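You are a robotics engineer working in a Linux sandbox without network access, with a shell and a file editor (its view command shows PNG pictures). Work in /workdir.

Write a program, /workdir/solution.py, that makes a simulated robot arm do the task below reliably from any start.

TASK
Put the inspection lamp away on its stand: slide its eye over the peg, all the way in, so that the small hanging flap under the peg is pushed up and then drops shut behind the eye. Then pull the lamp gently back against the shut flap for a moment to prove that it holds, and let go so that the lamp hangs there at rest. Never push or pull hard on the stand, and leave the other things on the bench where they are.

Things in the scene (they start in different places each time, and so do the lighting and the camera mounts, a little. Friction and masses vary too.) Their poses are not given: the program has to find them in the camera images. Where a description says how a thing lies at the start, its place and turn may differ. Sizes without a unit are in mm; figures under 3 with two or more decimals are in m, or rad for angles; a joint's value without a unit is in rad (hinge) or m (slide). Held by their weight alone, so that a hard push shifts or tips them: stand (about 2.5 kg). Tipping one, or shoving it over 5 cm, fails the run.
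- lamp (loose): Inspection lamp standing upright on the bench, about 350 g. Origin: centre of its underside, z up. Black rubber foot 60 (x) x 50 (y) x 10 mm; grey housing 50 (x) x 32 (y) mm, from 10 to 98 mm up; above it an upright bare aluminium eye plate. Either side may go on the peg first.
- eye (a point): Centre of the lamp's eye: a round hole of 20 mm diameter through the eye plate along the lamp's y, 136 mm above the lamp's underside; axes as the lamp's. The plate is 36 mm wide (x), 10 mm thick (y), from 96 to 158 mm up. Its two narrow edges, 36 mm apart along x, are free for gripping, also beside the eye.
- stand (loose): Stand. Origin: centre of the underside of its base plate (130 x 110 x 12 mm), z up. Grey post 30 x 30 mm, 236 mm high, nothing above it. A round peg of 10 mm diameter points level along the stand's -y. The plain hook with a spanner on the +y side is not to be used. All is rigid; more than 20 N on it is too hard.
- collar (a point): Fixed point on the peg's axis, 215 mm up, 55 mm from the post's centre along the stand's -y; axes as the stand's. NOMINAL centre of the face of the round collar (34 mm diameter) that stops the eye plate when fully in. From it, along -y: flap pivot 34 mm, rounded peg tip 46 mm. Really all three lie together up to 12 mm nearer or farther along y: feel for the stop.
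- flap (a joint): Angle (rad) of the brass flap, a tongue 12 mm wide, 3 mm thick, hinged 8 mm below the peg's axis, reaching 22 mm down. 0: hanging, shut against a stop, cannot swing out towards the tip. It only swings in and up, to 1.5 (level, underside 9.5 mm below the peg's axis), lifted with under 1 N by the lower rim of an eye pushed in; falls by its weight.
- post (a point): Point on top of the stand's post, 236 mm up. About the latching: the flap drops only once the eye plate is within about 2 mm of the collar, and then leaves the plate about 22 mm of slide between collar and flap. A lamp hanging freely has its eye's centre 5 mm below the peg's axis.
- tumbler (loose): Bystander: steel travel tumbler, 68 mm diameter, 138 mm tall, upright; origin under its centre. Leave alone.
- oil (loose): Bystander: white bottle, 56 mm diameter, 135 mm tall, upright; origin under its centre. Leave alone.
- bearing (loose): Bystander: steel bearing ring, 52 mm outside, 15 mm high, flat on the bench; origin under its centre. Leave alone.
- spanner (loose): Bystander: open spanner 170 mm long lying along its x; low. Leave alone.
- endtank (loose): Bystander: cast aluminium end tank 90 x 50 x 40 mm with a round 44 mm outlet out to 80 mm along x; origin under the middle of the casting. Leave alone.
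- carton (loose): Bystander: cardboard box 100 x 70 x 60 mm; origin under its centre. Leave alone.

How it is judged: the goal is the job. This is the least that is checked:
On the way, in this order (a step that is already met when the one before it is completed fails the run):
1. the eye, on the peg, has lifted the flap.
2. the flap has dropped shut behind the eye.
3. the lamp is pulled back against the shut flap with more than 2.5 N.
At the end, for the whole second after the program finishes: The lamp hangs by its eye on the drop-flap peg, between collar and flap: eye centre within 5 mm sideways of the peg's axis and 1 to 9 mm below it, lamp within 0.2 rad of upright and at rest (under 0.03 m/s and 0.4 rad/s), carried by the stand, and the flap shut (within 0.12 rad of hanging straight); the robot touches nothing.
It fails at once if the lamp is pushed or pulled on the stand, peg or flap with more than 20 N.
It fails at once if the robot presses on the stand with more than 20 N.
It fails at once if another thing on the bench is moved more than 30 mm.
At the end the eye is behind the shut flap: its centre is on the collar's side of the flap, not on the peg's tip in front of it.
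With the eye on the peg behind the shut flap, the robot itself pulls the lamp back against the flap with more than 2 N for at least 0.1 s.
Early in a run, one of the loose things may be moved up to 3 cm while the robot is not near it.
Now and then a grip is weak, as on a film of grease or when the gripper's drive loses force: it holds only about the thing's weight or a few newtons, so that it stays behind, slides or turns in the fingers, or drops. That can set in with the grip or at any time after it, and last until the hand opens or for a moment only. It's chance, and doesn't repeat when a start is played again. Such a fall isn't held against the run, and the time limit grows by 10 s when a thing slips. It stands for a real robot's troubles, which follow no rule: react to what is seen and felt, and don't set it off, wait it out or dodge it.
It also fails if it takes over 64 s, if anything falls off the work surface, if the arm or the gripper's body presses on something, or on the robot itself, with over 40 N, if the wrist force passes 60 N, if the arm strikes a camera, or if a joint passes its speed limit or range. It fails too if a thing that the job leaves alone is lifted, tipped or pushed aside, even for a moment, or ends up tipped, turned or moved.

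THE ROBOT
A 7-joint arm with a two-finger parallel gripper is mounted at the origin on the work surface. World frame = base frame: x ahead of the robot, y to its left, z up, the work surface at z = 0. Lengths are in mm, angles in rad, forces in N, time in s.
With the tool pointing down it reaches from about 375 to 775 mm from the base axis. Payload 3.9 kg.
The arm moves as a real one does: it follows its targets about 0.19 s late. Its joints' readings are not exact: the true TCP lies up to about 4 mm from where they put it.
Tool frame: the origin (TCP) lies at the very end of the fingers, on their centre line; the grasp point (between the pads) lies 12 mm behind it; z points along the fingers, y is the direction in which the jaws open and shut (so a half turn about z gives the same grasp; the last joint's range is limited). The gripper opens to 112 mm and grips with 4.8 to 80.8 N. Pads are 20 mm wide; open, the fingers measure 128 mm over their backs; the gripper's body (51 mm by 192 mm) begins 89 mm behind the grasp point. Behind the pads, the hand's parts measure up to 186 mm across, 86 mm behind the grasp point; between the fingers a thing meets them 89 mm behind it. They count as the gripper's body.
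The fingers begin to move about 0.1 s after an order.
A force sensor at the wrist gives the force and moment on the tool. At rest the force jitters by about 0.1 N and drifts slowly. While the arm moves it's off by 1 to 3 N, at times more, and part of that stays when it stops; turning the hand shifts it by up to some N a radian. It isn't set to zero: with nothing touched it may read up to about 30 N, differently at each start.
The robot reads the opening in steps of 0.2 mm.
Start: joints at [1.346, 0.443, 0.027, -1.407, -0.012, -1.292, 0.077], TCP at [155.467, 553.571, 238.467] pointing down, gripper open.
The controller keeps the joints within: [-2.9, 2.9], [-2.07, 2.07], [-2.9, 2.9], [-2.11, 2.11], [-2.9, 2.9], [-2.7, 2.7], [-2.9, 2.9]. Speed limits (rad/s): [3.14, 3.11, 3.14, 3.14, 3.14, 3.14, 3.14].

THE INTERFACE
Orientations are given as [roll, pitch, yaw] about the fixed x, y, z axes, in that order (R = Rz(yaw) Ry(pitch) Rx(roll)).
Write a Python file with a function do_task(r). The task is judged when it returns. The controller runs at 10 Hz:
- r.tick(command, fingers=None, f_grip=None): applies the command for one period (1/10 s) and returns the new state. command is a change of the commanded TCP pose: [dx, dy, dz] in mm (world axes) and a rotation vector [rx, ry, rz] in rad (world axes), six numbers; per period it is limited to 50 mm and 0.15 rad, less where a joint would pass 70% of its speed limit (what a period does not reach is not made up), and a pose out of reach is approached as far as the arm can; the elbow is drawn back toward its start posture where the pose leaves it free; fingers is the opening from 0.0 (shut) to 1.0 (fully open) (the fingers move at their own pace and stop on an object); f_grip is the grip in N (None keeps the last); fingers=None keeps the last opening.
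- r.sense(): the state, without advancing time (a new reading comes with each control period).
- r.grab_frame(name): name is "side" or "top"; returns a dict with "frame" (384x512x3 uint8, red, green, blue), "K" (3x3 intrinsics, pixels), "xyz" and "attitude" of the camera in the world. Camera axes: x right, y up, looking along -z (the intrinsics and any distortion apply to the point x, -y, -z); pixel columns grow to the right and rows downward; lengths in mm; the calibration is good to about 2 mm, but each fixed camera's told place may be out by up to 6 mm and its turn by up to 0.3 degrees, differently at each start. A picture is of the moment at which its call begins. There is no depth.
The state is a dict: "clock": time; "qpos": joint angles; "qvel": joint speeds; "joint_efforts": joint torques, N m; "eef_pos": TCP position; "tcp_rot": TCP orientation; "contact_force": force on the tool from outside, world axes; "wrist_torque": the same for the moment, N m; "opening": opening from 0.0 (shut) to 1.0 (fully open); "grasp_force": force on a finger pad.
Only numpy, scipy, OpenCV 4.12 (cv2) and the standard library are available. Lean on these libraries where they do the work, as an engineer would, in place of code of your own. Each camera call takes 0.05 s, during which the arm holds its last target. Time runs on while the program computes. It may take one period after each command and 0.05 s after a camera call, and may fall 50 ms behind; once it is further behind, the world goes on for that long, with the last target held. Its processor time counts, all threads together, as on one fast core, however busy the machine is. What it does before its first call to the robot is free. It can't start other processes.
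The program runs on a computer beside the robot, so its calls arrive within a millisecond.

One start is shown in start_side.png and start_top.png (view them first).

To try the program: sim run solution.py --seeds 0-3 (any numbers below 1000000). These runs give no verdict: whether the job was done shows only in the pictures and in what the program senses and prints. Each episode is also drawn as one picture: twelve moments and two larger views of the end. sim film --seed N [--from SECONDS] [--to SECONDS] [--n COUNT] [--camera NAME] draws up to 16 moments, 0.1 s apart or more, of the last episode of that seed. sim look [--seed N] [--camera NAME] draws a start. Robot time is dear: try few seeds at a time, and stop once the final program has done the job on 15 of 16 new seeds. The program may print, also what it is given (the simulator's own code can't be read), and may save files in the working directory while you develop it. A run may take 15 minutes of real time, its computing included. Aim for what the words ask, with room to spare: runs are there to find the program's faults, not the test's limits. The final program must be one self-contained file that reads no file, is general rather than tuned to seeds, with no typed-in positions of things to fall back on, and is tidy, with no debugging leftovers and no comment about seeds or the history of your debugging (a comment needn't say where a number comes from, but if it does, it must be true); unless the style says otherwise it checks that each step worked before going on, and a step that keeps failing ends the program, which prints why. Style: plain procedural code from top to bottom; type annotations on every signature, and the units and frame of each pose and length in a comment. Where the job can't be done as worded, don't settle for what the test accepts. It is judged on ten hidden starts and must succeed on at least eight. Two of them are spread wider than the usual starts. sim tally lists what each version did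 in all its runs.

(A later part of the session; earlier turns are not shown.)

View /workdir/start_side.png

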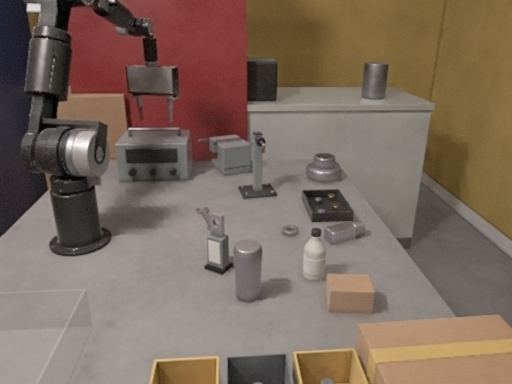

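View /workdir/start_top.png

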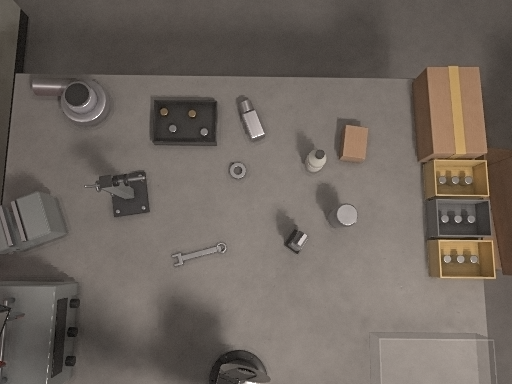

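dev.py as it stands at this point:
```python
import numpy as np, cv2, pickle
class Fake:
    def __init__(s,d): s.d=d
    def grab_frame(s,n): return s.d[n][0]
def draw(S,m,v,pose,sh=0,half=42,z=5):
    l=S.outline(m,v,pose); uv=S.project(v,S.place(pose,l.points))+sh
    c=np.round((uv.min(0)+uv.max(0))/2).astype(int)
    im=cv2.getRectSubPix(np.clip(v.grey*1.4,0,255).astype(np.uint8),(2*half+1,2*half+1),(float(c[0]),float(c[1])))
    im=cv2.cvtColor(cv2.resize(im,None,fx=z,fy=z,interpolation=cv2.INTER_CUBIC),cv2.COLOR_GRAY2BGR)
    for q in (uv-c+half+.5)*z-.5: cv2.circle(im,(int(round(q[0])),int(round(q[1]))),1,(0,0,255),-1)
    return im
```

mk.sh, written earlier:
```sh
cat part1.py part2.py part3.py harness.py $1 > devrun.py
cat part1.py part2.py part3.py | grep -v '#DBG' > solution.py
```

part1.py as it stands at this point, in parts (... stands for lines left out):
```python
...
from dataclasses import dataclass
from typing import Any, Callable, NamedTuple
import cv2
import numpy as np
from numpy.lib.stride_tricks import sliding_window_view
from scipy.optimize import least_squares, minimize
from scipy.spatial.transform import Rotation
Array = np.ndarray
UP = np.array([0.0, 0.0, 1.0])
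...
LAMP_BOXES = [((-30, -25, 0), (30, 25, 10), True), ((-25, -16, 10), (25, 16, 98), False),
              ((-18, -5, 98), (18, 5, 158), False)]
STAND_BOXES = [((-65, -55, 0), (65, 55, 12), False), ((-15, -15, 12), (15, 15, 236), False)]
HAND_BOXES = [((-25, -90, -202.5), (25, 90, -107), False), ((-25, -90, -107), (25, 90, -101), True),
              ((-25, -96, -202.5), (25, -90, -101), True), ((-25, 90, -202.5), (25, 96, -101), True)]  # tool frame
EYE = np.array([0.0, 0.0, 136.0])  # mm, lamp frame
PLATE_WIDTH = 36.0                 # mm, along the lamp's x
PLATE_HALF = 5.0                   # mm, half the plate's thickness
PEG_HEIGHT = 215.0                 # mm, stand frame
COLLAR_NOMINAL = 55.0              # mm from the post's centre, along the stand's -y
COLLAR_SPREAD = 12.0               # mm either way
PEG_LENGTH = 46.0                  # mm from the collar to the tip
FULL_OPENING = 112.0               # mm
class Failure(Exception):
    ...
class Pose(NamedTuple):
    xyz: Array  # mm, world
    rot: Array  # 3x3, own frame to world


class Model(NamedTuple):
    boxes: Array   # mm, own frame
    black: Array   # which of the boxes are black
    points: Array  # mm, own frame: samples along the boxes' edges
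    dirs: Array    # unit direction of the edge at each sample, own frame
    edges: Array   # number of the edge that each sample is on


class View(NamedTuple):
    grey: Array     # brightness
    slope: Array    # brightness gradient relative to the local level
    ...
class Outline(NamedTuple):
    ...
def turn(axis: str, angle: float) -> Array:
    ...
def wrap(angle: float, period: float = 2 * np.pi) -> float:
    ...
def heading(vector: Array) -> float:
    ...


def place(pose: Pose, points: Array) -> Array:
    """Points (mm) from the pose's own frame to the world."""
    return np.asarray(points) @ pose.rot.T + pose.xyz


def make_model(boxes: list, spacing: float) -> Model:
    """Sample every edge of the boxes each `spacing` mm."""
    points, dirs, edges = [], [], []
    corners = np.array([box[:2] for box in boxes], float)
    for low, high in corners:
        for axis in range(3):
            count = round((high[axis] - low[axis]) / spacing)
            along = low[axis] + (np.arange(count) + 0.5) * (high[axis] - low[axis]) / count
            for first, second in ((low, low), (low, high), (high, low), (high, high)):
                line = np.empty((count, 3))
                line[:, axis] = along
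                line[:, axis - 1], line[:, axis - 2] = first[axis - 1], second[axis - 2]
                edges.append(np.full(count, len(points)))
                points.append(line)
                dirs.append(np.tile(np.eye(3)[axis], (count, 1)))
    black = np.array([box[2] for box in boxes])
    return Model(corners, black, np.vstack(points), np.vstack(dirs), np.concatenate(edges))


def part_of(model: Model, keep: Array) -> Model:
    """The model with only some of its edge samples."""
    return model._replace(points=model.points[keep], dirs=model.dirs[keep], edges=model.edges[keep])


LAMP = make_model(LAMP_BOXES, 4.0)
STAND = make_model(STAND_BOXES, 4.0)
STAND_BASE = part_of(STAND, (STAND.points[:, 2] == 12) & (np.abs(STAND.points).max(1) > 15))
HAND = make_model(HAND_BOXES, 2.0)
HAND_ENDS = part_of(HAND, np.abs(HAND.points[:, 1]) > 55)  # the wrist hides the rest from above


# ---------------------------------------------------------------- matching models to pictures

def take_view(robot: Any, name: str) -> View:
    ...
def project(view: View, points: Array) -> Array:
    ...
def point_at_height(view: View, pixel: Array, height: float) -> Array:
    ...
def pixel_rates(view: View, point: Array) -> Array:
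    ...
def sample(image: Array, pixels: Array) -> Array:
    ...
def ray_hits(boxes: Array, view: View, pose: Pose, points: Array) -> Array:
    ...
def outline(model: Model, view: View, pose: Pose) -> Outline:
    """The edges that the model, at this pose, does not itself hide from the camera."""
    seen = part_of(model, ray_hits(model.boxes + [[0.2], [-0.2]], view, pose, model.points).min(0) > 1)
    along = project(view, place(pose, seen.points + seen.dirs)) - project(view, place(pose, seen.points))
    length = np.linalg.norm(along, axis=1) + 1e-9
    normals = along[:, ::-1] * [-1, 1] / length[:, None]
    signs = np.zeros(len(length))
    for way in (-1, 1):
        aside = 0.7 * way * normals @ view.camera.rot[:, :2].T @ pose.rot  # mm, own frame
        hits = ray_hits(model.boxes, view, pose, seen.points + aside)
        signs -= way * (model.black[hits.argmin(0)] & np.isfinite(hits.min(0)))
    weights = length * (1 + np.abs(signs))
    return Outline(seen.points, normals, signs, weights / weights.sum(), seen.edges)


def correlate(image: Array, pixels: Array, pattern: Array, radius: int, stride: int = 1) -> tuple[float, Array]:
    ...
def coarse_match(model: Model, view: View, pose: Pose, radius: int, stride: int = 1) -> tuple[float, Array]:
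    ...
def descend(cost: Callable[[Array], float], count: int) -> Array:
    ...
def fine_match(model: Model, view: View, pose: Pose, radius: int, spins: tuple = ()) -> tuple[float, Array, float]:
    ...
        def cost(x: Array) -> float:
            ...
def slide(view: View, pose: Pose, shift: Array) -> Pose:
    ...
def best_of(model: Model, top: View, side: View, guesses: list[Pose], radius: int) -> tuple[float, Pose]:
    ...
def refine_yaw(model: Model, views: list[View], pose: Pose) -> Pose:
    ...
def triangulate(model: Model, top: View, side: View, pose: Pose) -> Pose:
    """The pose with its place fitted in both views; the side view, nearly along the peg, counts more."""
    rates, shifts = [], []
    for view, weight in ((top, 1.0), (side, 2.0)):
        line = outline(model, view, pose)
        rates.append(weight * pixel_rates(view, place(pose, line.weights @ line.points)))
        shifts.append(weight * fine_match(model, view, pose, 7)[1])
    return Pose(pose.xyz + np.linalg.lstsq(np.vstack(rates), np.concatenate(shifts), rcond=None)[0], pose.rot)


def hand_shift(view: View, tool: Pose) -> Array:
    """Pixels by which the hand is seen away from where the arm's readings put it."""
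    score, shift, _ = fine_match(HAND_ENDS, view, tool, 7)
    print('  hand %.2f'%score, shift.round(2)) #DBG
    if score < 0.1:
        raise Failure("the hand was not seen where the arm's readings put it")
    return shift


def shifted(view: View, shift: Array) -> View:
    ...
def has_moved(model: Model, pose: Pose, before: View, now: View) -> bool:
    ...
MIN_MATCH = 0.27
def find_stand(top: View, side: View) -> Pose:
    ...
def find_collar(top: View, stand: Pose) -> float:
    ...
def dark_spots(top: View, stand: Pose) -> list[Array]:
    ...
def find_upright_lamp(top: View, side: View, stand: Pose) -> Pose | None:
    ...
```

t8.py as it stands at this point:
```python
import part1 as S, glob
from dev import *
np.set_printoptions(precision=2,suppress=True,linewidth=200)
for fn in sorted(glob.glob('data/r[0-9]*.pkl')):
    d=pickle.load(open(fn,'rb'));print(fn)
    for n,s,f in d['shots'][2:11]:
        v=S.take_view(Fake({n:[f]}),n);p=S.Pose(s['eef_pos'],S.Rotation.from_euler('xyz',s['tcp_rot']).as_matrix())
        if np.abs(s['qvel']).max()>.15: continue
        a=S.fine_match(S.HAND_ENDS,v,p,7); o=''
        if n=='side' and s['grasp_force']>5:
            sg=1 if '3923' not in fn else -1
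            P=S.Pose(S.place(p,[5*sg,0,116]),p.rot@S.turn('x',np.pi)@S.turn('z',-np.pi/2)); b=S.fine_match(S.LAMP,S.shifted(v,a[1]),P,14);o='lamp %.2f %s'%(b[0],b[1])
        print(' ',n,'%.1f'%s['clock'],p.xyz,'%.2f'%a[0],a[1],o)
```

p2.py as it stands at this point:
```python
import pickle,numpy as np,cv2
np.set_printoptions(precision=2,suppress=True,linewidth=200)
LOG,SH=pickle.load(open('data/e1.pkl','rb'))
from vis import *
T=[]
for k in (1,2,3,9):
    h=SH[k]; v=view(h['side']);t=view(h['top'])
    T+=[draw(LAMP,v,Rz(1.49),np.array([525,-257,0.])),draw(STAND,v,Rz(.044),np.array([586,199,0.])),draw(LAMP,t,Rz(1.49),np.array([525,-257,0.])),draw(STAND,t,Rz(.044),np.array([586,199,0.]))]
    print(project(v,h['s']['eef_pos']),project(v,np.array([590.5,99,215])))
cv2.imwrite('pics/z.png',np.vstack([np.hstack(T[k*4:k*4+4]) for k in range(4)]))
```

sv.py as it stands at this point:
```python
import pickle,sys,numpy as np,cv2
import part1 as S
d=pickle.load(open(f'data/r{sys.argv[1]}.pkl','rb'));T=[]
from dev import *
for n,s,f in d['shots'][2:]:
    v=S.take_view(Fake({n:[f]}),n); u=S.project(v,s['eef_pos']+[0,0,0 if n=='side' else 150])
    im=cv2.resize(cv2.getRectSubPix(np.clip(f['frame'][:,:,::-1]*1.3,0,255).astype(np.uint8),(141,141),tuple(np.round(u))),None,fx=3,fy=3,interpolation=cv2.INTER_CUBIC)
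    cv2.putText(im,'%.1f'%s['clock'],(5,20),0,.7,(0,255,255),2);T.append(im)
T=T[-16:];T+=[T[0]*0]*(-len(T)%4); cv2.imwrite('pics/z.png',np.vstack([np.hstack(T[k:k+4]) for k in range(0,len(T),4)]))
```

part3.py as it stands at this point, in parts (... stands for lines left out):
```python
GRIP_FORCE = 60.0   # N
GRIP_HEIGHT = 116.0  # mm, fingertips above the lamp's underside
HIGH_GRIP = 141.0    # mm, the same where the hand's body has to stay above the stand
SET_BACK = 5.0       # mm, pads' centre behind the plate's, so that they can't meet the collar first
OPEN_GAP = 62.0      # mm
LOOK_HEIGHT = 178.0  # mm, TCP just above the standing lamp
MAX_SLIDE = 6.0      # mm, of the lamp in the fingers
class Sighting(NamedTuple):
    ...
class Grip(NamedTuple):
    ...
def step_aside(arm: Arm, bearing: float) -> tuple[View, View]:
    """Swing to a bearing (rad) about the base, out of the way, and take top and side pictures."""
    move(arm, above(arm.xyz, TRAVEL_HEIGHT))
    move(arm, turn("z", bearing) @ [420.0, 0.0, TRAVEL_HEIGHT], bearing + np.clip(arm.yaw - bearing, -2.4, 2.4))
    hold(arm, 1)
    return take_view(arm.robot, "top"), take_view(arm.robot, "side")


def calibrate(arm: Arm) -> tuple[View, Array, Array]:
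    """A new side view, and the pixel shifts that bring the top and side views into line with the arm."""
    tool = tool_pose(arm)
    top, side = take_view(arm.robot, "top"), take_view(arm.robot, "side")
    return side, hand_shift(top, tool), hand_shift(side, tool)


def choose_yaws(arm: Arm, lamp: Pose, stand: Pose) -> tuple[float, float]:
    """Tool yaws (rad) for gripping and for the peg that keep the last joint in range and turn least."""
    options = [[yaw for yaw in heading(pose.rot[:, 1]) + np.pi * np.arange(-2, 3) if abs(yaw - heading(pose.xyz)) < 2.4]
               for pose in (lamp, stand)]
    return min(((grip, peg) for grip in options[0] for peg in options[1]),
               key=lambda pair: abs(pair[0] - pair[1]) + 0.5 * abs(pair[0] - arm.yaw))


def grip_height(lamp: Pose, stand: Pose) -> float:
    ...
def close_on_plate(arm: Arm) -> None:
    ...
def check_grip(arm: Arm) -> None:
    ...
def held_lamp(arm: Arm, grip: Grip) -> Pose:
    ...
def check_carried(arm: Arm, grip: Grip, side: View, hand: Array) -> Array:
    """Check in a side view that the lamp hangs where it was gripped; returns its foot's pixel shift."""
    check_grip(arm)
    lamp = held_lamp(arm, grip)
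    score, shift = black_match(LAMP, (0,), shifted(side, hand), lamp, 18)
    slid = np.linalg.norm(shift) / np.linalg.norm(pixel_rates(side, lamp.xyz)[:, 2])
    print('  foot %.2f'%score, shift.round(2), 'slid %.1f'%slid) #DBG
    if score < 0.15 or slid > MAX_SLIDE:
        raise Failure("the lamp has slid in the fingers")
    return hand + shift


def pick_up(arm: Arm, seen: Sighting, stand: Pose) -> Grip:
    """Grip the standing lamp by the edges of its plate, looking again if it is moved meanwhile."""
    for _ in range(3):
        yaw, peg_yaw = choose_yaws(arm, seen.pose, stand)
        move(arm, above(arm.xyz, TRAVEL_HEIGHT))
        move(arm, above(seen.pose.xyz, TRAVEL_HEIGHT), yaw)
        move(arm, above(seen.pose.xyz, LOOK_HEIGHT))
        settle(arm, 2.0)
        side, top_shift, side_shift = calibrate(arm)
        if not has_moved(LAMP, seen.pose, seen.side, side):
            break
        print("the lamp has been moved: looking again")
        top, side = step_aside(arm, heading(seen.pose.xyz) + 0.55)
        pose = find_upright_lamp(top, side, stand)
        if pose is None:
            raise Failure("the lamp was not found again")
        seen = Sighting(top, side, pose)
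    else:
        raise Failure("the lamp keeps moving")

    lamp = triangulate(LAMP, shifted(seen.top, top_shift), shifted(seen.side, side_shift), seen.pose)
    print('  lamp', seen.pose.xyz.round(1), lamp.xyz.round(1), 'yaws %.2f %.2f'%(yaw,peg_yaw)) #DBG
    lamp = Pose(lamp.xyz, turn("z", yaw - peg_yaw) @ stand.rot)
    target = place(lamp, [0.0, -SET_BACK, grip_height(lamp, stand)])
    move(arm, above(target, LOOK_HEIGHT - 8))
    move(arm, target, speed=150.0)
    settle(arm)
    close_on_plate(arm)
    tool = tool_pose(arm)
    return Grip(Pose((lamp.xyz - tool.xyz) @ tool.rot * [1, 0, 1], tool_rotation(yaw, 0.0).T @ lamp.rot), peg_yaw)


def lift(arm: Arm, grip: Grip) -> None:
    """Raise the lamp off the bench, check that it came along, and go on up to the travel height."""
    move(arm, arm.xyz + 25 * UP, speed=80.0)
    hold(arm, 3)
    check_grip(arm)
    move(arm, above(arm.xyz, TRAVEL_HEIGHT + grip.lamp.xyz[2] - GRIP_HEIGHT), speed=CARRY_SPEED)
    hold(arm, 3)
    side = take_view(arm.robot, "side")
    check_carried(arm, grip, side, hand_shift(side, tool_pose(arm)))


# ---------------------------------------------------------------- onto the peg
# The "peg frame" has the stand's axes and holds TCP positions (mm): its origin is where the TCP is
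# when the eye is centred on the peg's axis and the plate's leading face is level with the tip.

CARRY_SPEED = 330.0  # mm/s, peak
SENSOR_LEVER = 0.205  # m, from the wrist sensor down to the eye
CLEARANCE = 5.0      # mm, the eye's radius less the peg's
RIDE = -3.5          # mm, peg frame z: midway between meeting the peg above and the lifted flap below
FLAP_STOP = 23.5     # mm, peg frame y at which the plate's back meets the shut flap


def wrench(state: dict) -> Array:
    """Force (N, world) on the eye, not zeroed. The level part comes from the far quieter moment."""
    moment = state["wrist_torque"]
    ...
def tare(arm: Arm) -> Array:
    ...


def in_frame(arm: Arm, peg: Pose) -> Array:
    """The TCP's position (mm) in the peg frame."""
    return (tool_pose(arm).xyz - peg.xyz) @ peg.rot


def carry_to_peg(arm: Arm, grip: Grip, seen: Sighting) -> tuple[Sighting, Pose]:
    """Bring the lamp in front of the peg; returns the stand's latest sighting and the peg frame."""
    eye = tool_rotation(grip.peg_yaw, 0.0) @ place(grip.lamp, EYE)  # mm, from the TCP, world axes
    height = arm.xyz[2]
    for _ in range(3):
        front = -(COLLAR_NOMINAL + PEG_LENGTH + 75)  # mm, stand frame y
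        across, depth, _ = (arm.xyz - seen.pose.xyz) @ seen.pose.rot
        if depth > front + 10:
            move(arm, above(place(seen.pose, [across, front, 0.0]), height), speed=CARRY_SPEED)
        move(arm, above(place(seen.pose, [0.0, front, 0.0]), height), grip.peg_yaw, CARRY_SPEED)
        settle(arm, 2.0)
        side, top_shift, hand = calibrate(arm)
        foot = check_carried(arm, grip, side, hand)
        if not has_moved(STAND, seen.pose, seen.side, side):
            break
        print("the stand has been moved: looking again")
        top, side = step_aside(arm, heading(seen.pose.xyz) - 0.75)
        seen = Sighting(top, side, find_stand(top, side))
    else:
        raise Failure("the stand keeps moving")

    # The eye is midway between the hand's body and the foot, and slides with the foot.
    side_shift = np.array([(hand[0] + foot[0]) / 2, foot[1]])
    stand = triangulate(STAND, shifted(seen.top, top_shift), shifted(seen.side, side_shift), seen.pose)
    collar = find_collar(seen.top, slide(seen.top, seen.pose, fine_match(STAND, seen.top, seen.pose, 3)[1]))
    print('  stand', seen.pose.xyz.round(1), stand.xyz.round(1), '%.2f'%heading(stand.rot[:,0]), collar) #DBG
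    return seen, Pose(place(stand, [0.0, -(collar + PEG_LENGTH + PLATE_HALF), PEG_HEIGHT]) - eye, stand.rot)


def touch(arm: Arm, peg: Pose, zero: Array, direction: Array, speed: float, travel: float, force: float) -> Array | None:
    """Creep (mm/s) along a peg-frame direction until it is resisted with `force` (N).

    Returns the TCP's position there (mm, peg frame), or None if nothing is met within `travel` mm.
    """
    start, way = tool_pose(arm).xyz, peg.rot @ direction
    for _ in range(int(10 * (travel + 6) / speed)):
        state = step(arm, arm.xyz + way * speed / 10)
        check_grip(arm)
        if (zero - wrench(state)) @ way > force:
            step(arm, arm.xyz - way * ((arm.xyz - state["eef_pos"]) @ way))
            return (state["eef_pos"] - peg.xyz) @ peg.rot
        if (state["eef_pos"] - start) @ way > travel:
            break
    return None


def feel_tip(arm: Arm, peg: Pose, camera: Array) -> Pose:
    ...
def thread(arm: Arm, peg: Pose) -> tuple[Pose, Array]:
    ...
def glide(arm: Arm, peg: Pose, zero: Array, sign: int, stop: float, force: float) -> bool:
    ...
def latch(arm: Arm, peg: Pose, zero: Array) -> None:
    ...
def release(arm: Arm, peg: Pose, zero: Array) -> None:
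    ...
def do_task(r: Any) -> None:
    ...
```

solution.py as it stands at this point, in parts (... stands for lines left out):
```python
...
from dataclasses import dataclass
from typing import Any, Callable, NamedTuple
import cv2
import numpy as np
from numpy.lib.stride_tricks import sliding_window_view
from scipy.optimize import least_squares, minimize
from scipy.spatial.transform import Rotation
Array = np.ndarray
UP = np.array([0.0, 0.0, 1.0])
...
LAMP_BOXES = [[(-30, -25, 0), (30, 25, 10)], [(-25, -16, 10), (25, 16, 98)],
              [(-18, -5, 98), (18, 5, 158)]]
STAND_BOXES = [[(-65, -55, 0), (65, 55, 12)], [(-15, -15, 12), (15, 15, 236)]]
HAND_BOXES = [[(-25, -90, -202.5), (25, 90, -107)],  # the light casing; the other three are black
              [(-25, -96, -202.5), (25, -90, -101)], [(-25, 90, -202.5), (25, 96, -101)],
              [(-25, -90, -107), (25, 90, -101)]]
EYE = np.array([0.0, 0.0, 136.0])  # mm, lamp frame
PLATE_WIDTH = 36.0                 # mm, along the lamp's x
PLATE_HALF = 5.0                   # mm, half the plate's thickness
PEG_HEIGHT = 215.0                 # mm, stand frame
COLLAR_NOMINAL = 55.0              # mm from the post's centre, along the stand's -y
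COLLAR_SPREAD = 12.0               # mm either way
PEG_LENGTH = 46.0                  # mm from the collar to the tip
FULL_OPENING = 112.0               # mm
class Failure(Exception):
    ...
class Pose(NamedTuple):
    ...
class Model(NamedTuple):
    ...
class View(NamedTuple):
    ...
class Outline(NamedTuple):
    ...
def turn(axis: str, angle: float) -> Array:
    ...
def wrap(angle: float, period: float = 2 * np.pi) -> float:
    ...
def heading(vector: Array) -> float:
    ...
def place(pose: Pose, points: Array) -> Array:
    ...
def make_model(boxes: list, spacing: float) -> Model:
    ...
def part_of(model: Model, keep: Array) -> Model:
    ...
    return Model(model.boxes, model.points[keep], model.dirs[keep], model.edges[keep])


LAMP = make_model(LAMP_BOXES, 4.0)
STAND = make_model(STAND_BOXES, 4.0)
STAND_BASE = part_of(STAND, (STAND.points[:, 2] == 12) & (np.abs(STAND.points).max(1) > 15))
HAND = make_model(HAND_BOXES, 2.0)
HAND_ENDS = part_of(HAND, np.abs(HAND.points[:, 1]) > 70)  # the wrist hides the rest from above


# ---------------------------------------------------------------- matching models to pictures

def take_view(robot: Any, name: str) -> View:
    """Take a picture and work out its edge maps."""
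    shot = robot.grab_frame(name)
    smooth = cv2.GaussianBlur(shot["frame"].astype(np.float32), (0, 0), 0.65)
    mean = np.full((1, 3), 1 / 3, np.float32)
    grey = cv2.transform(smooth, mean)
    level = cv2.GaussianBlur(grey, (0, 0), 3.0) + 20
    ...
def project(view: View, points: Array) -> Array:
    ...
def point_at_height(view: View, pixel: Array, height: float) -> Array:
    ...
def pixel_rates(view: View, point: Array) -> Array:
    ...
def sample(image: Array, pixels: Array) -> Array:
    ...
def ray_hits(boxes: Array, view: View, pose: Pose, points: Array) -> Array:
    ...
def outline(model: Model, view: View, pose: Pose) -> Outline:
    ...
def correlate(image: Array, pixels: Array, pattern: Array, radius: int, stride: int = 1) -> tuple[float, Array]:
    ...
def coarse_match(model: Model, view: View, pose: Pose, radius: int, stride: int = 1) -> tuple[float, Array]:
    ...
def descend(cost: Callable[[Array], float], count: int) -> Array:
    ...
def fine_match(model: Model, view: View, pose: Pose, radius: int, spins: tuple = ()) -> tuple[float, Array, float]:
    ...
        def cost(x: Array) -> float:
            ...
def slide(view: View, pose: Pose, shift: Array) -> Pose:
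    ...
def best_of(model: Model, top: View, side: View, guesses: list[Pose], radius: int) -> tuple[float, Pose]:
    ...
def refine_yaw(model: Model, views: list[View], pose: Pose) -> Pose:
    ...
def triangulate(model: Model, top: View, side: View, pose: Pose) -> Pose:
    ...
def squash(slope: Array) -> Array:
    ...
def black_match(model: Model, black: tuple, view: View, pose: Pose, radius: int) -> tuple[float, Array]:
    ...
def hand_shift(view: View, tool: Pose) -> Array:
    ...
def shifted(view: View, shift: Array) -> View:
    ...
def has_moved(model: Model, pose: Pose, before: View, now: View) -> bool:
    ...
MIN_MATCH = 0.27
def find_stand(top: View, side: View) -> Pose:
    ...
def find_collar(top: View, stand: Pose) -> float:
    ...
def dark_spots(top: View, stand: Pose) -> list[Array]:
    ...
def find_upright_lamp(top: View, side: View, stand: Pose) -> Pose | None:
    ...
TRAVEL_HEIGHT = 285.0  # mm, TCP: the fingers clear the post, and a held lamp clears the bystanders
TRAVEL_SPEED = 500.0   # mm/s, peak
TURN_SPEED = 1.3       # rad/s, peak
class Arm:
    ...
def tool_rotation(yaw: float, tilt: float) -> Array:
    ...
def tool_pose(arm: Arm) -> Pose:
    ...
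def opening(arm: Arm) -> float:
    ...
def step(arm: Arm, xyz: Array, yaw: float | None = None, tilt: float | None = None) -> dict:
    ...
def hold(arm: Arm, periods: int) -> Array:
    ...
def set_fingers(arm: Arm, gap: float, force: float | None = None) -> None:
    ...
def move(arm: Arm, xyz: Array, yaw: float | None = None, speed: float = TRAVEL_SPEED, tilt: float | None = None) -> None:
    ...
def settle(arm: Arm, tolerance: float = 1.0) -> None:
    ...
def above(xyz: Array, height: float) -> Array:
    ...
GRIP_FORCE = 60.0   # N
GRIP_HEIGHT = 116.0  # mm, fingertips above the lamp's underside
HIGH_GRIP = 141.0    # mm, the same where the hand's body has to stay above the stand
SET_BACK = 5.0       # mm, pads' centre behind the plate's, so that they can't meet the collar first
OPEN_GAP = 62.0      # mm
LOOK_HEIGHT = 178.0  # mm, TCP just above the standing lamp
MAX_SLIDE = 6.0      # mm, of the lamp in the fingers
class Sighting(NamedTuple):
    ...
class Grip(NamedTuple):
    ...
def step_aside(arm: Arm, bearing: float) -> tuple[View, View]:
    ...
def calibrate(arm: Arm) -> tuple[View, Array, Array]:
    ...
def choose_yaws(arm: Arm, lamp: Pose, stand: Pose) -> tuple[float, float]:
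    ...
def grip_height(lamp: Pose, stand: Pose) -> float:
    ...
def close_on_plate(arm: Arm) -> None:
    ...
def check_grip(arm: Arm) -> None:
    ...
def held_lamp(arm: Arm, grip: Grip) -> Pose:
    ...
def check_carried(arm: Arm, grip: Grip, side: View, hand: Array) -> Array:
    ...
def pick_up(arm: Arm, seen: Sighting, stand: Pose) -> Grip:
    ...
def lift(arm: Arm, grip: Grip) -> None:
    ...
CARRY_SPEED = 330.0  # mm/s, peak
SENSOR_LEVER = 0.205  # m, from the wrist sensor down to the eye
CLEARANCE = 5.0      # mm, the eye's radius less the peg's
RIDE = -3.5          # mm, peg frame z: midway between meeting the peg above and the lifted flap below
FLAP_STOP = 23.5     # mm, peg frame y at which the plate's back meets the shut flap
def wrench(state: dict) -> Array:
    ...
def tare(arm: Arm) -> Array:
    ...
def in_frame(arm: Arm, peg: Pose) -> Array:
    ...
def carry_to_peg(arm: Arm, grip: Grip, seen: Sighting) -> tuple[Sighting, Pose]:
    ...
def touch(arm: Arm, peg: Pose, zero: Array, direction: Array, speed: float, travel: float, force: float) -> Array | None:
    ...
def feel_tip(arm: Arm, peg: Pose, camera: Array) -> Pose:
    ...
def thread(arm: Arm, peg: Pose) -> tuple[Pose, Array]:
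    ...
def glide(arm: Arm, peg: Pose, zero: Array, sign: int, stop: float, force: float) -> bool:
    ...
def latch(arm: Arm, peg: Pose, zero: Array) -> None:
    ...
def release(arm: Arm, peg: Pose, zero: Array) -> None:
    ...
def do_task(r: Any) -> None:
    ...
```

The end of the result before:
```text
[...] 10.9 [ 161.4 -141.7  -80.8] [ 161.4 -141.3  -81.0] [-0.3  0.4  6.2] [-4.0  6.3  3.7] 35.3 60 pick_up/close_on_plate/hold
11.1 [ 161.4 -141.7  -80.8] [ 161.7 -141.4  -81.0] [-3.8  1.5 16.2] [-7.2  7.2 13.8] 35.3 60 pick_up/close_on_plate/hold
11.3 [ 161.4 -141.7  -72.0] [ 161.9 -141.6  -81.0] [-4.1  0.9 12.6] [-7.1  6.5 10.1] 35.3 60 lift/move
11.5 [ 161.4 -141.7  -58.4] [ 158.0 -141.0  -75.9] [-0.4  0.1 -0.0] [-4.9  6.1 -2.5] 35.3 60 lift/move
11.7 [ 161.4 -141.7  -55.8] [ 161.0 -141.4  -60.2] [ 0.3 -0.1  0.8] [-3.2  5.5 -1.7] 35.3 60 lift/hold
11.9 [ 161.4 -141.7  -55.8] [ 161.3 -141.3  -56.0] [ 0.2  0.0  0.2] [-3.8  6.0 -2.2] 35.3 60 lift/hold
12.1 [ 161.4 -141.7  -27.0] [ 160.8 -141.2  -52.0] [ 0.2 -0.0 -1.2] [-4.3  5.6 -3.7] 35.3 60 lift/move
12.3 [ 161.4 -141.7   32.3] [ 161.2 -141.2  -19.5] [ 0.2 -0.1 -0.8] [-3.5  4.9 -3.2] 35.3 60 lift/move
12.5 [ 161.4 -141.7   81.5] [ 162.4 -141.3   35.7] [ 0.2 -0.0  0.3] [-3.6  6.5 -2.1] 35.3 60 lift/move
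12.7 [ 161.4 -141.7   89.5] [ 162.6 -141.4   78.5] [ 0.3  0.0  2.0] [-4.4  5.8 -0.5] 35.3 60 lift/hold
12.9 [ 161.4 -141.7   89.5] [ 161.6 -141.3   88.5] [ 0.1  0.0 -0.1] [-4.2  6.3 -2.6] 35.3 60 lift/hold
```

```bash
cd /workdir; python3 - <<'E'
s=open('part1.py').read()
s=s.replace('-202.5','-208').replace('-107)','-112.5)').replace('-101)','-106.5)')
s=s.replace("    weights = length * (1 + np.abs(signs))","    weights = length * np.where(signs, 1.0, model.plain)")
s=s.replace('''    black: Array   # which of the boxes are black
''','''    black: Array   # which of the boxes are black
    plain: float   # how much an edge counts that is not the border of a black box
''')
s=s.replace("def make_model(boxes: list, spacing: float)","def make_model(boxes: list, spacing: float, plain: float)").replace("Model(corners, black, ","Model(corners, black, plain, ")
s=s.replace("LAMP_BOXES, 4.0)","LAMP_BOXES, 4.0, 0.5)").replace("STAND_BOXES, 4.0)","STAND_BOXES, 4.0, 1.0)").replace("HAND_BOXES, 2.0)","HAND_BOXES, 2.0, 0.0)").replace("> 55)","> 70)")
open('part1.py','w').write(s)
E
cat > t9.py <<'E'
import part1 as S, glob
from dev import *
np.set_printoptions(precision=2,suppress=True,linewidth=200)
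T=[]
sh=[(s,f) for fn in sorted(glob.glob('data/r[0-9]*.pkl')) for n,s,f in pickle.load(open(fn,'rb'))['shots'][2:11] if n=='top']
sh+=[(h['s'],h['top'][0]) for h in pickle.load(open('data/e1.pkl','rb'))[1]]
for s,f in sh:
        v=S.take_view(Fake({'top':[f]}),'top');p=S.Pose(s['eef_pos'],S.Rotation.from_euler('xyz',s['tcp_rot']).as_matrix())
        a=S.fine_match(S.HAND_ENDS,v,p,7); print(p.xyz,'%.2f'%a[0],a[1])
        l=S.outline(S.HAND_ENDS,v,p)
        for e in(-93,93):
            c=np.round(S.project(v,S.place(p,[0,e,-180]))+a[1]);h=22;z=6
            im=cv2.resize(cv2.getRectSubPix(np.clip(f['frame'][:,:,::-1]*1.4,0,255).astype(np.uint8),(2*h+1,2*h+1),tuple(c)),None,fx=z,fy=z,interpolation=cv2.INTER_CUBIC)
            for q in ((S.project(v,S.place(p,l.points[l.signs!=0]))+a[1]-c+h+.5)*z-.5)[::2]: cv2.circle(im,(int(round(q[0])),int(round(q[1]))),1,(0,0,255),-1)
            T.append(im)
T=T[:36];cv2.imwrite('pics/z.png',np.vstack([np.hstack(T[k:k+6]) for k in range(0,len(T),6)]))
E
python3 t9.py
```

View /workdir/pics/z.png

```text
[ 678.49 -116.96  177.89] 0.38 [1.53 2.91]
[396.81 151.07 287.52] 0.28 [ 1.97 -0.47]
[ 671.71 -101.37  178.94] 0.39 [1.77 2.64]
[ 582.63 -298.05  176.32] 0.23 [0.69 1.41]
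[423.46  26.86 287.14] 0.22 [ 2.64 -0.8 ]
[ 601.58 -315.62  179.38] 0.29 [0.99 1.64]
[455.43 182.72 285.63] 0.36 [-0.16 -0.78]
[602.37 -97.65 176.76] 0.22 [ 4.17 -1.98]
[394.48 155.23 287.32] 0.39 [ 1.76 -0.26]
[ 583.18 -107.38  178.49] 0.37 [0.73 1.38]
[430.06  -9.75 285.54] 0.53 [1.47 1.23]
[450.4   -0.95 300.46] 0.26 [ 2.45 -0.15]
[ 449.68 -100.09  198.82] 0.47 [ 2.21 -0.11]
[ 525.41 -257.32  202.89] 0.31 [ 2.58 -0.19]
[ 525.55 -257.34  123.37] 0.32 [ 2.55 -0.22]
[ 525.68 -257.35  123.89] 0.32 [ 2.57 -0.21]
[ 525.42 -257.2   299.51] 0.32 [ 2.73 -0.28]
[592.91  50.52 299.56] 0.43 [ 2.66 -0.82]
[592.92  49.81 199.96] 0.37 [ 2.93 -0.54]
[593.67  49.8  229.82] 0.35 [ 3.22 -0.41]
[591.84  91.78 230.14] 0.28 [ 4.59 -0.5 ]
```

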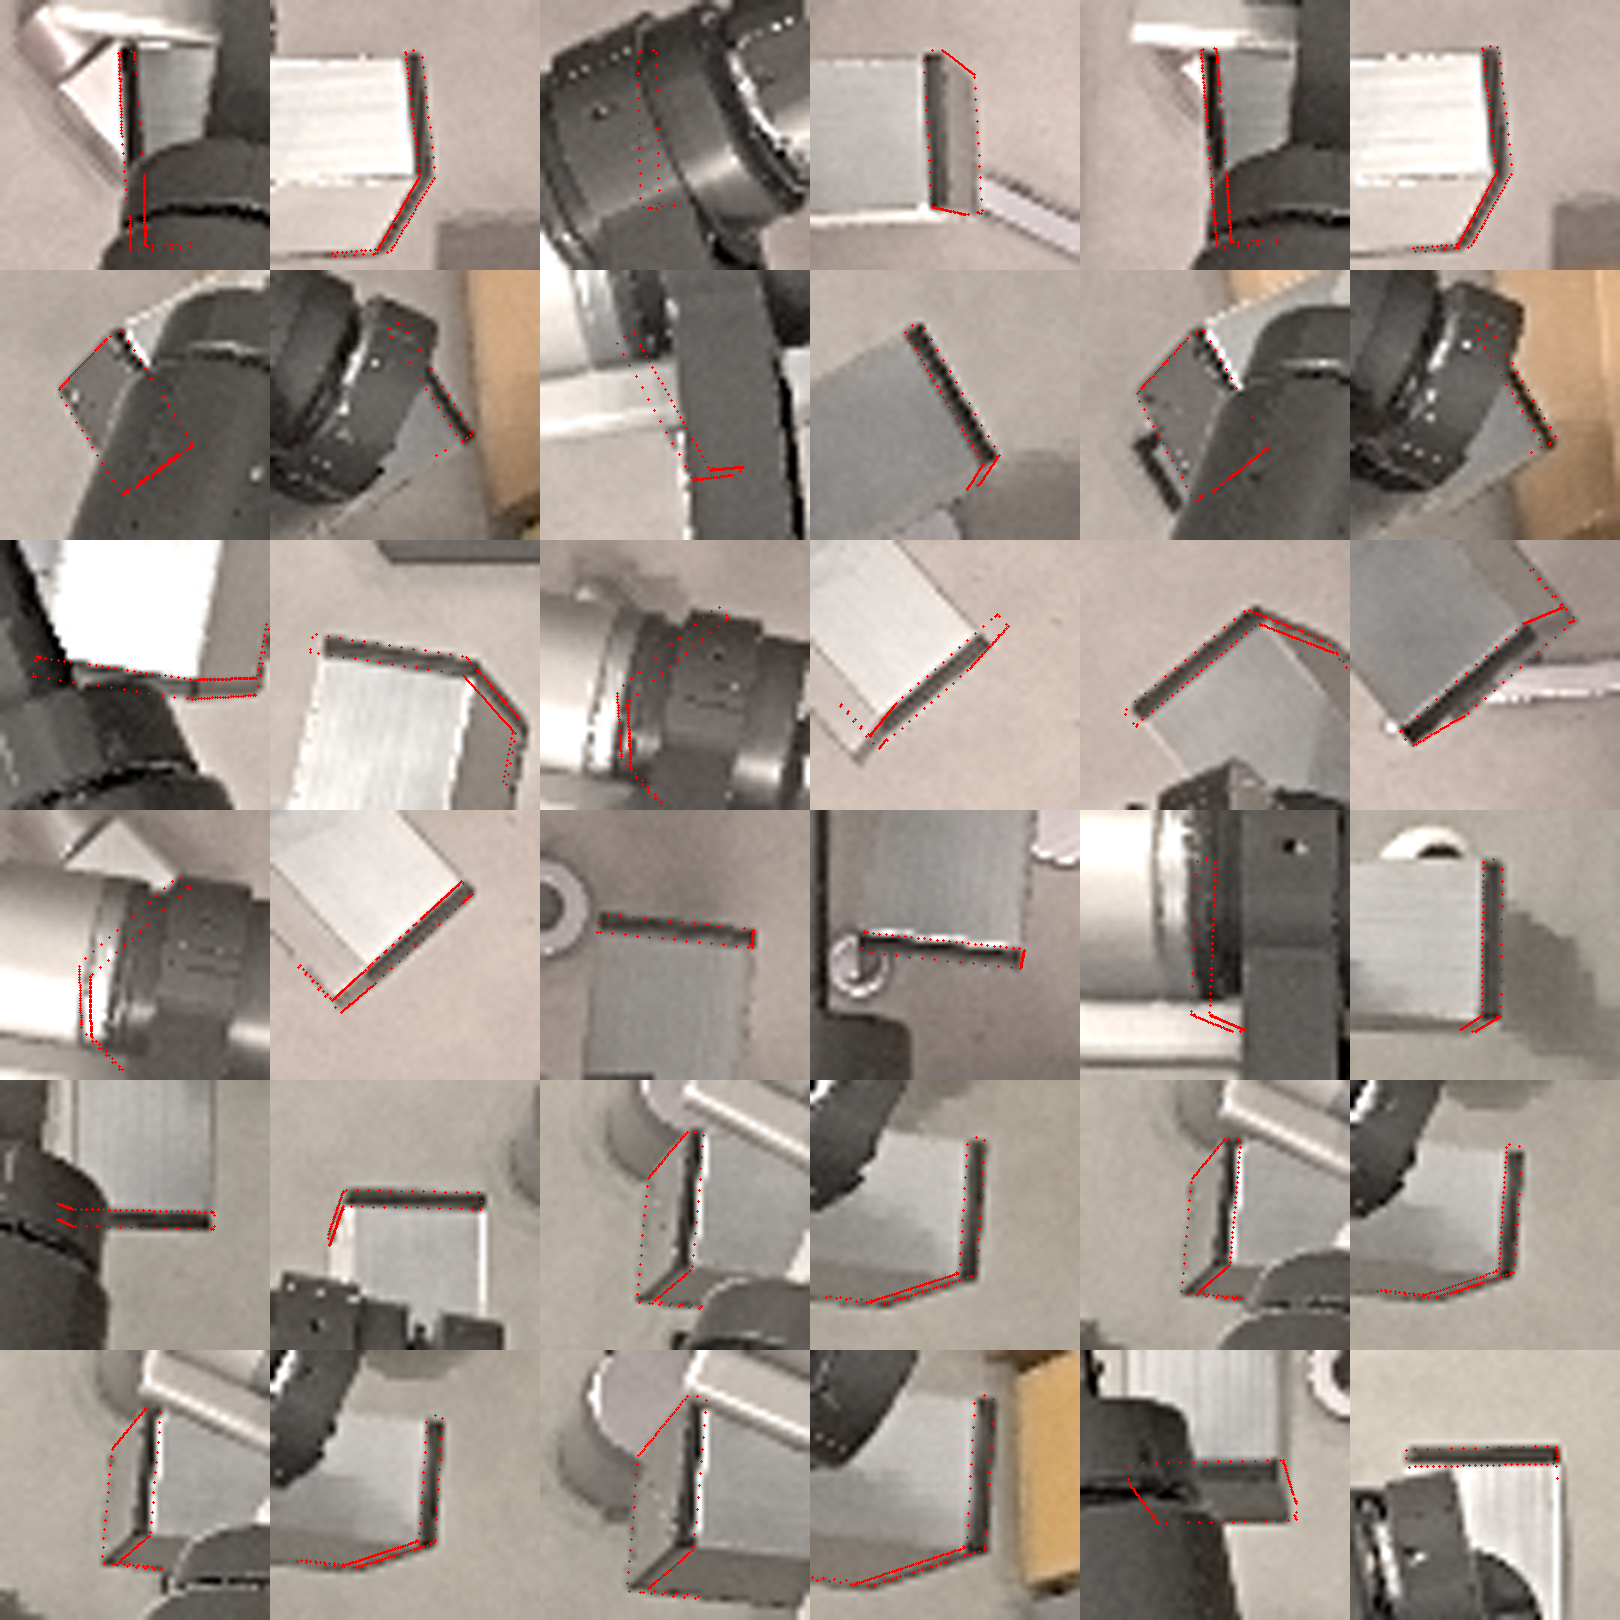

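```bash
cd /workdir; python3 - <<'E'
s=open('part1.py').read()
s=s.replace('''HAND_ENDS = part_of(HAND, np.abs(HAND.points[:, 1]) > 70)  # the wrist hides the rest from above
''','''HAND_ENDS = part_of(HAND, np.abs(HAND.points[:, 1]) > 70)
# The tops of the end caps, their long sides thinned out so that their short ones count.
HAND_TOPS = part_of(HAND, (HAND.points[:, 2] == -208) & (np.abs(HAND.points[:, 1]) >= 90)
                    & ((HAND.dirs[:, 1] == 1) | (np.round(HAND.points[:, 0]) % 8 == 0)))
LAMP_FOOT = make_model(LAMP_BOXES, 2.0, 0.0)
''')
s=s.replace("def hand_shift(view: View, tool: Pose)","def hand_shift(model: Model, view: View, tool: Pose)").replace("fine_match(HAND_ENDS, view, tool, 7)","fine_match(model, view, tool, 7)")
s=s.replace("(side, 2.0)","(side, 3.0)")
open('part1.py','w').write(s)

s=open('part3.py').read()
a=s.index('def calibrate('); b=s.index('def choose_yaws')
s=s[:a]+'''def calibrate_top(arm: Arm, top: View) -> Array:
    """Show the hand to the top camera from straight below, where the wrist hides neither end of it.

    Returns the pixel shift that brings that camera's views into line with the arm.
    """
    bearing = heading(top.camera.xyz) + 0.02
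    move(arm, above(arm.xyz, TRAVEL_HEIGHT))
    move(arm, turn("z", bearing) @ [430.0, 0.0, TRAVEL_HEIGHT], bearing + np.pi / 2)
    settle(arm, 2.0)
    tool = tool_pose(arm)
    return hand_shift(HAND_TOPS, take_view(arm.robot, "top"), tool)


def calibrate_side(arm: Arm) -> tuple[View, Array]:
    """A new side view, and the pixel shift that brings side views into line with the arm hereabouts."""
    settle(arm, 2.0)
    tool = tool_pose(arm)
    side = take_view(arm.robot, "side")
    return side, hand_shift(HAND_ENDS, side, tool)


'''+s[b:]
a=s.index('    score, shift = black_match'); b=s.index('def pick_up')
s=s[:a]+'''    view = shifted(side, hand)
    scores = [coarse_match(LAMP_FOOT, view, Pose(lamp.xyz - slid * UP, lamp.rot), 2)[0] for slid in (0, 14, 28, 42)]
    shift = fine_match(LAMP_FOOT, view, lamp, 2)[1]
    slid = np.linalg.norm(shift) / np.linalg.norm(pixel_rates(side, lamp.xyz)[:, 2])  # mm
    print('  foot', np.round(scores,2), shift.round(2), 'slid %.1f op %.1f'%(slid,opening(arm))) #DBG
    if scores[0] < max(0.15, *scores) or slid > MAX_SLIDE:
        raise Failure("the lamp has slid in the fingers")
    return hand + shift


'''+s[b:]
s=s.replace("def pick_up(arm: Arm, seen: Sighting, stand: Pose)","def pick_up(arm: Arm, seen: Sighting, stand: Pose, top_shift: Array)")
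s=s.replace('''        settle(arm, 2.0)
        side, top_shift, side_shift = calibrate(arm)''','''        side, side_shift = calibrate_side(arm)''')
s=s.replace('''        settle(arm, 2.0)
        side, top_shift, hand = calibrate(arm)''','''        side, hand = calibrate_side(arm)''')
s=s.replace("def carry_to_peg(arm: Arm, grip: Grip, seen: Sighting)","def carry_to_peg(arm: Arm, grip: Grip, seen: Sighting, top_shift: Array)")
s=s.replace('''    hold(arm, 3)
    side = take_view(arm.robot, "side")
    check_carried(arm, grip, side, hand_shift(side, tool_pose(arm)))
''','')
a=s.index('def touch(')
s=s[:a]+'''def feel_tip(arm: Arm, peg: Pose, camera: Array) -> tuple[Pose, Array]:
    """Touch the peg's tip with the plate below the eye; returns the corrected peg frame and the sensor's zero.

    What is left wrong after the side view lies along its line of sight from `camera` (mm, world).
    """
    move(arm, above(place(peg, [0.0, -22.0, 0.0]), arm.xyz[2]), speed=200.0)
    move(arm, place(peg, [0.0, -22.0, 18.0]), speed=220.0)
    move(arm, place(peg, [0.0, -10.0, 17.0]), speed=50.0)
    hold(arm, 1)
    zero = tare(arm)
    while ((wrench(arm.robot.sense()) - zero) @ peg.rot)[1] > -0.8:
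        check_grip(arm)
        if in_frame(arm, peg)[1] > 10 or ((arm.xyz - peg.xyz) @ peg.rot)[1] > 18:
            raise Failure("the peg's tip was not felt")
        step(arm, arm.xyz + 0.7 * peg.rot[:, 1])
    print('  tip', in_frame(arm, peg).round(1)) #DBG
    sight = (peg.xyz - camera) @ peg.rot
    return Pose(place(peg, sight * in_frame(arm, peg)[1] / sight[1]), peg.rot), zero


def steer(target: Array, here: Array, felt: Array) -> Array:
    """The target (mm, peg frame) moved clear of whatever the eye's rim is rubbing on at `here`.

    The joints stick, so the force is slow to answer; the place of the contact is trusted instead.
    """
    push = (felt - np.clip(felt, -NOISE, NOISE)) * [1, 0, 1]
    if not push.any():
        return target
    away = push / np.linalg.norm(push)
    return target + away * np.clip(RIM_GAP - (target - here) @ away, 0.0, 0.8)


def glide(arm: Arm, peg: Pose, zero: Array, sign: int, stop: float) -> bool:
    """Slide the eye along the peg (`sign` +1 inwards) in one stroke, keeping its rim free.

    Returns whether it met a stop near peg frame y = `stop` (mm).
    """
    target = (arm.xyz - peg.xyz) @ peg.rot
    for _ in range(130):
        check_grip(arm)
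        here, felt = in_frame(arm, peg), (wrench(arm.robot.sense()) - zero) @ peg.rot
        remaining, load = sign * (stop - here[1]), -sign * felt[1]
        if abs(remaining) < STOP_TOLERANCE and load > 1.3 + 0.5 * np.hypot(felt[0], felt[2]):
            return True
        if remaining < -STOP_TOLERANCE or np.linalg.norm(felt) > 15 or np.abs(target[::2] - [0, RIDE]).max() > 6:
            return False
        target = steer(target, here, felt)
        if sign > 0 and 8 < here[1] < 16 and load > 1.5 and felt[2] < NOISE[2]:
            target[2] -= 0.2  # the rim is too high to get under the flap's hinge
        speed = np.clip(2.0 * (remaining - 2), 3.5, 9.0 if here[1] < 16 else 14.0)  # mm/s
        if remaining > STOP_TOLERANCE:
            speed *= np.clip((3.5 - load) / 2.5, -0.6, 1.0)
        target[1] += sign * speed / 10
        step(arm, place(peg, target))
    return False


def push_in(arm: Arm, peg: Pose, zero: Array) -> Pose:
    """Slide the eye in to the collar; returns the peg frame, centred on the line that it took."""
    if not glide(arm, peg, zero, 1, PEG_LENGTH):
        raise Failure("the collar was not felt")
    line = (arm.xyz - peg.xyz) @ peg.rot
    depth = in_frame(arm, peg)[1]
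    hold(arm, 3)
    print('  collar', line.round(1), in_frame(arm, peg).round(1), ((wrench(arm.robot.sense())-zero)@peg.rot).round(1)) #DBG
    return Pose(place(peg, [line[0], depth - PEG_LENGTH, line[2] - RIDE]), peg.rot)


def pull_back(arm: Arm, peg: Pose, zero: Array) -> None:
    """Draw the eye back to the shut flap and pull on it gently for a moment."""
    step(arm, place(peg, [0.0, PEG_LENGTH - 2, -2.0]))
    if not glide(arm, peg, zero, -1, FLAP_STOP):
        raise Failure("the flap was not felt behind the eye")
    pulled = 0
    for _ in range(30):
        pull = ((wrench(arm.robot.sense()) - zero) @ peg.rot)[1]
        pulled = pulled + 1 if pull > PULL else 0
        if pulled == 4:
            print('  flap', in_frame(arm, peg).round(1), ((wrench(arm.robot.sense())-zero)@peg.rot).round(1)) #DBG
            return
        if in_frame(arm, peg)[1] < FLAP_STOP - 5:
            break
        step(arm, arm.xyz - (0.0 if pulled else 0.15) * peg.rot[:, 1])
    raise Failure("the pull on the flap did not build up")


def release(arm: Arm, peg: Pose) -> None:
    """Leave the lamp on the peg between collar and flap, without setting it swinging."""
    move(arm, place(peg, [0.0, FLAP_STOP + 2, -2.0]))
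    move(arm, place(peg, [0.0, (FLAP_STOP + PEG_LENGTH) / 2, RIDE]), speed=20.0)
    settle(arm, 0.8)
    print('  rel', in_frame(arm, peg).round(1)) #DBG
    set_fingers(arm, PLATE_WIDTH + 2.0)
    hold(arm, 6)
    set_fingers(arm, OPEN_GAP)
    hold(arm, 3)
    move(arm, above(arm.xyz, TRAVEL_HEIGHT), speed=200.0)


def do_task(r: Any) -> None:
    state = r.sense()
    arm = Arm(r, np.array(state["eef_pos"]), float(state["tcp_rot"][2]))
    top, side = take_view(r, "top"), take_view(r, "side")
    stand = Sighting(top, side, find_stand(top, side))
    lamp = Sighting(top, side, find_upright_lamp(top, side, stand.pose))
    set_fingers(arm, OPEN_GAP)
    top_shift = calibrate_top(arm, top)
    grip = pick_up(arm, lamp, stand.pose, top_shift)
    lift(arm, grip)
    stand, peg = carry_to_peg(arm, grip, stand, top_shift)
    r.frame = tuple(peg) #DBG
    peg, zero = feel_tip(arm, peg, side.camera.xyz)
    r.frame = tuple(peg); r.f0 = zero #DBG
    move(arm, place(peg, [0.0, -8.0, 17.0]), speed=60.0)
    move(arm, place(peg, [0.0, -10.0, RIDE]), speed=60.0)
    peg = push_in(arm, peg, zero)
    pull_back(arm, peg, zero)
    release(arm, peg)
    for _ in range(12): hold(arm,1); r.grab_frame('side')
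'''
s=s.replace('''CLEARANCE = 5.0      # mm, the eye's radius less the peg's
''','''NOISE = np.array([0.5, 0.5, 1.2])  # N, peg frame: readings below this are not contacts
RIM_GAP = 1.2        # mm, kept between the eye's rim and what it has touched
STOP_TOLERANCE = 2.5  # mm, within which collar and flap must be met
PULL = 3.6           # N, least pull on the flap; the stand starts to rock at about 6
''')
open('part3.py','w').write(s)
E
cat > peaks.py <<'E'
import pickle,sys,numpy as np,itertools
for k in sys.argv[1:]:
    d=pickle.load(open(f'data/r{k}.pkl','rb')); o,R=d['frame']; f0=d['f0']; out=[]
    if f0 is None: continue
    for tag,g in itertools.groupby(d['log'],lambda s:[t for t in s['tag'].split('/') if t not in('hang_lamp','put_away','attempt')][0]):
        g=list(g)
        F=np.array([(np.array([-s['wrist_torque'][1]/.205,s['wrist_torque'][0]/.205,s['contact_force'][2]])-f0)@R for s in g])
        out.append('%s@%.1f'%(tag,g[0]['clock'])+(str(np.abs(F).max(0).round(1)) if tag in('feel_tip','push_in','pull_back','release') else ''))
    print(k,' '.join(out))
E
cat > run.sh <<'E'
sh mk.sh $2; sim run devrun.py --seeds $1 > last.txt; grep -v -E "drawn|~~~|\^\^\^|^ +File|Traceback" last.txt | sed 's/(forces smoothed.*limit)//'; python3 peaks.py $(grep -oP '^ +log \K.*' last.txt); grep drawn last.txt | awk '{printf $NF" "}'
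E
sh run.sh 4-7
```

```text
seed 4: ran (36.21 s, 0.61 s of it while the program computed)
  peaks : {'wrist_N': 13.31, 'joint_speed': 0.35}
  printed:
      hand 0.53 [0.63 2.02]
      hand 0.37 [-0.94  1.04]
    the lamp has been moved: looking again
      hand 0.36 [-0.95  1.08]
      lamp [ 671.6 -101.1    0. ] [676.2 -98.5   1.7] yaws 0.09 1.28
      hand 0.39 [-1.26  0.47]
      foot [0.44 0.02 0.03 0.02] [ 0.45 -0.31] slid 1.8 op 35.3
      stand [580.  209.8   0. ] [582.9 212.    1.6] -0.29 53.0
      tip [ 0.4 -2.9 17.6]
      collar [-0.  46.4 -4.1] [-0.1 46.4 -3.4] [ 0.5 -5.   1.6]
      flap [ 0.2 23.7 -1.4] [ 2.5  5.3 -0. ]
      rel [ 0.1 34.9 -2.8]
    END t=34.9
    log 3562_-352
seed 5: ran (38.31 s, 0.81 s of it while the program computed)
  peaks : {'wrist_N': 12.2, 'joint_speed': 0.33}
  printed:
      hand 0.55 [1.02 0.3 ]
      hand 0.39 [-0.92 -1.21]
    the lamp has been moved: looking again
      hand 0.41 [-0.85 -1.1 ]
      lamp [ 601.7 -315.     0. ] [ 605.6 -312.    -2.3] yaws 0.48 1.41
      hand 0.35 [-1.64 -0.35]
      foot [0.39 0.   0.16 0.13] [ 0.23 -1.46] slid 5.2 op 35.5
      stand [483.5 356.5   0. ] [480.6 353.5  -3.6] -0.16 44.0
      tip [ 0.1  4.1 17.6]
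      collar [ 0.  46.5 -2.7] [-0.  45.7 -2.1] [ 0.1 -6.   2.4]
      flap [ 0.5 23.5 -0.6] [ 0.7  6.  -2. ]
      rel [ 0.2 34.8 -2.9]
    END t=37.0
    log 3651_-103
seed 6: ran (37.11 s, 0.81 s of it while the program computed)
  peaks : {'wrist_N': 8.33, 'joint_speed': 0.45}
  printed:
      hand 0.50 [1.26 1.32]
      hand 0.32 [-0.58 -0.23]
    the lamp has been moved: looking again
      hand 0.29 [-0.61 -0.04]
      lamp [ 585.9 -108.1    0. ] [ 589.9 -104.8    3.6] yaws -0.83 -1.66
      hand 0.40 [-0.22  0.9 ]
      foot [0.43 0.39 0.06 0.07] [0.65 1.42] slid 4.9 op 35.5
      stand [445.4 166.    0. ] [448.4 167.4  11.1] -0.09 63.0
      tip [ 0.1 -0.5 17.4]
      collar [-0.4 45.2 -6.3] [-0.3 45.4 -5.7] [ 0.2 -6.7  1.7]
      flap [ 0.1 23.7 -1.9] [-0.5  6.3 -0.2]
      rel [-0.2 34.9 -2.8]
    END t=35.8
    log 3923_-363
seed 7: ran (15.66 s, 0.61 s of it while the program computed)
  peaks : {'wrist_N': 4.79, 'joint_speed': 0.53}
  printed:
      hand 0.53 [1.86 1.51]
      hand 0.34 [-2.96  0.04]
      lamp [ 465.6 -213.2    0. ] [ 469.7 -207.8   -0.7] yaws -0.23 -1.75
      hand 0.34 [-2.05  0.49]
      foot [0.27 0.03 0.06 0.06] [-3.42 -1.19] slid 12.9 op 35.5
        try: _do(w)
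        stand, peg = carry_to_peg(arm, grip, stand, top_shift)
        foot = check_carried(arm, grip, side, hand)
        raise Failure("the lamp has slid in the fingers")
    program.Failure: the lamp has slid in the fingers
    
    END t=14.4
    log 3520_-316
4 run
3562_-352 set_fingers@0.6 calibrate_top@0.7 pick_up@4.0 lift@13.8 carry_to_peg@15.3 feel_tip@17.1[1.3 1.8 1.5] move@20.0 push_in@20.9[0.5 5.4 1.7] pull_back@27.1[2.5 5.3 1.6] release@30.0[2.5 5.3 3.9] hold@33.2
3651_-103 set_fingers@0.8 calibrate_top@0.9 pick_up@3.9 lift@13.2 carry_to_peg@14.7 feel_tip@17.8[0.6 1.4 2.2] move@21.8 push_in@22.7[0.3 6.  2.5] pull_back@29.0[2.2 6.  2.3] release@32.0[1.6 6.  3.3] hold@35.3
3923_-363 set_fingers@0.7 calibrate_top@0.8 pick_up@4.0 lift@14.5 carry_to_peg@16.0 feel_tip@17.5[0.7 2.  1.3] move@20.6 push_in@21.5[1.1 6.7 2. ] pull_back@27.8[0.6 6.5 1.3] release@30.7[1.1 6.4 4.7] hold@34.1
/workdir/pics/film_26_4.png /workdir/pics/film_26_5.png /workdir/pics/film_26_6.png /workdir/pics/film_26_7.png 
Traceback (most recent call last):
  File "/workdir/peaks.py", line 3, in <module>
    d=pickle.load(open(f'data/r{k}.pkl','rb')); o,R=d['frame']; f0=d['f0']; out=[]
                                                ^^^
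TypeError: cannot unpack non-iterable NoneType object
```

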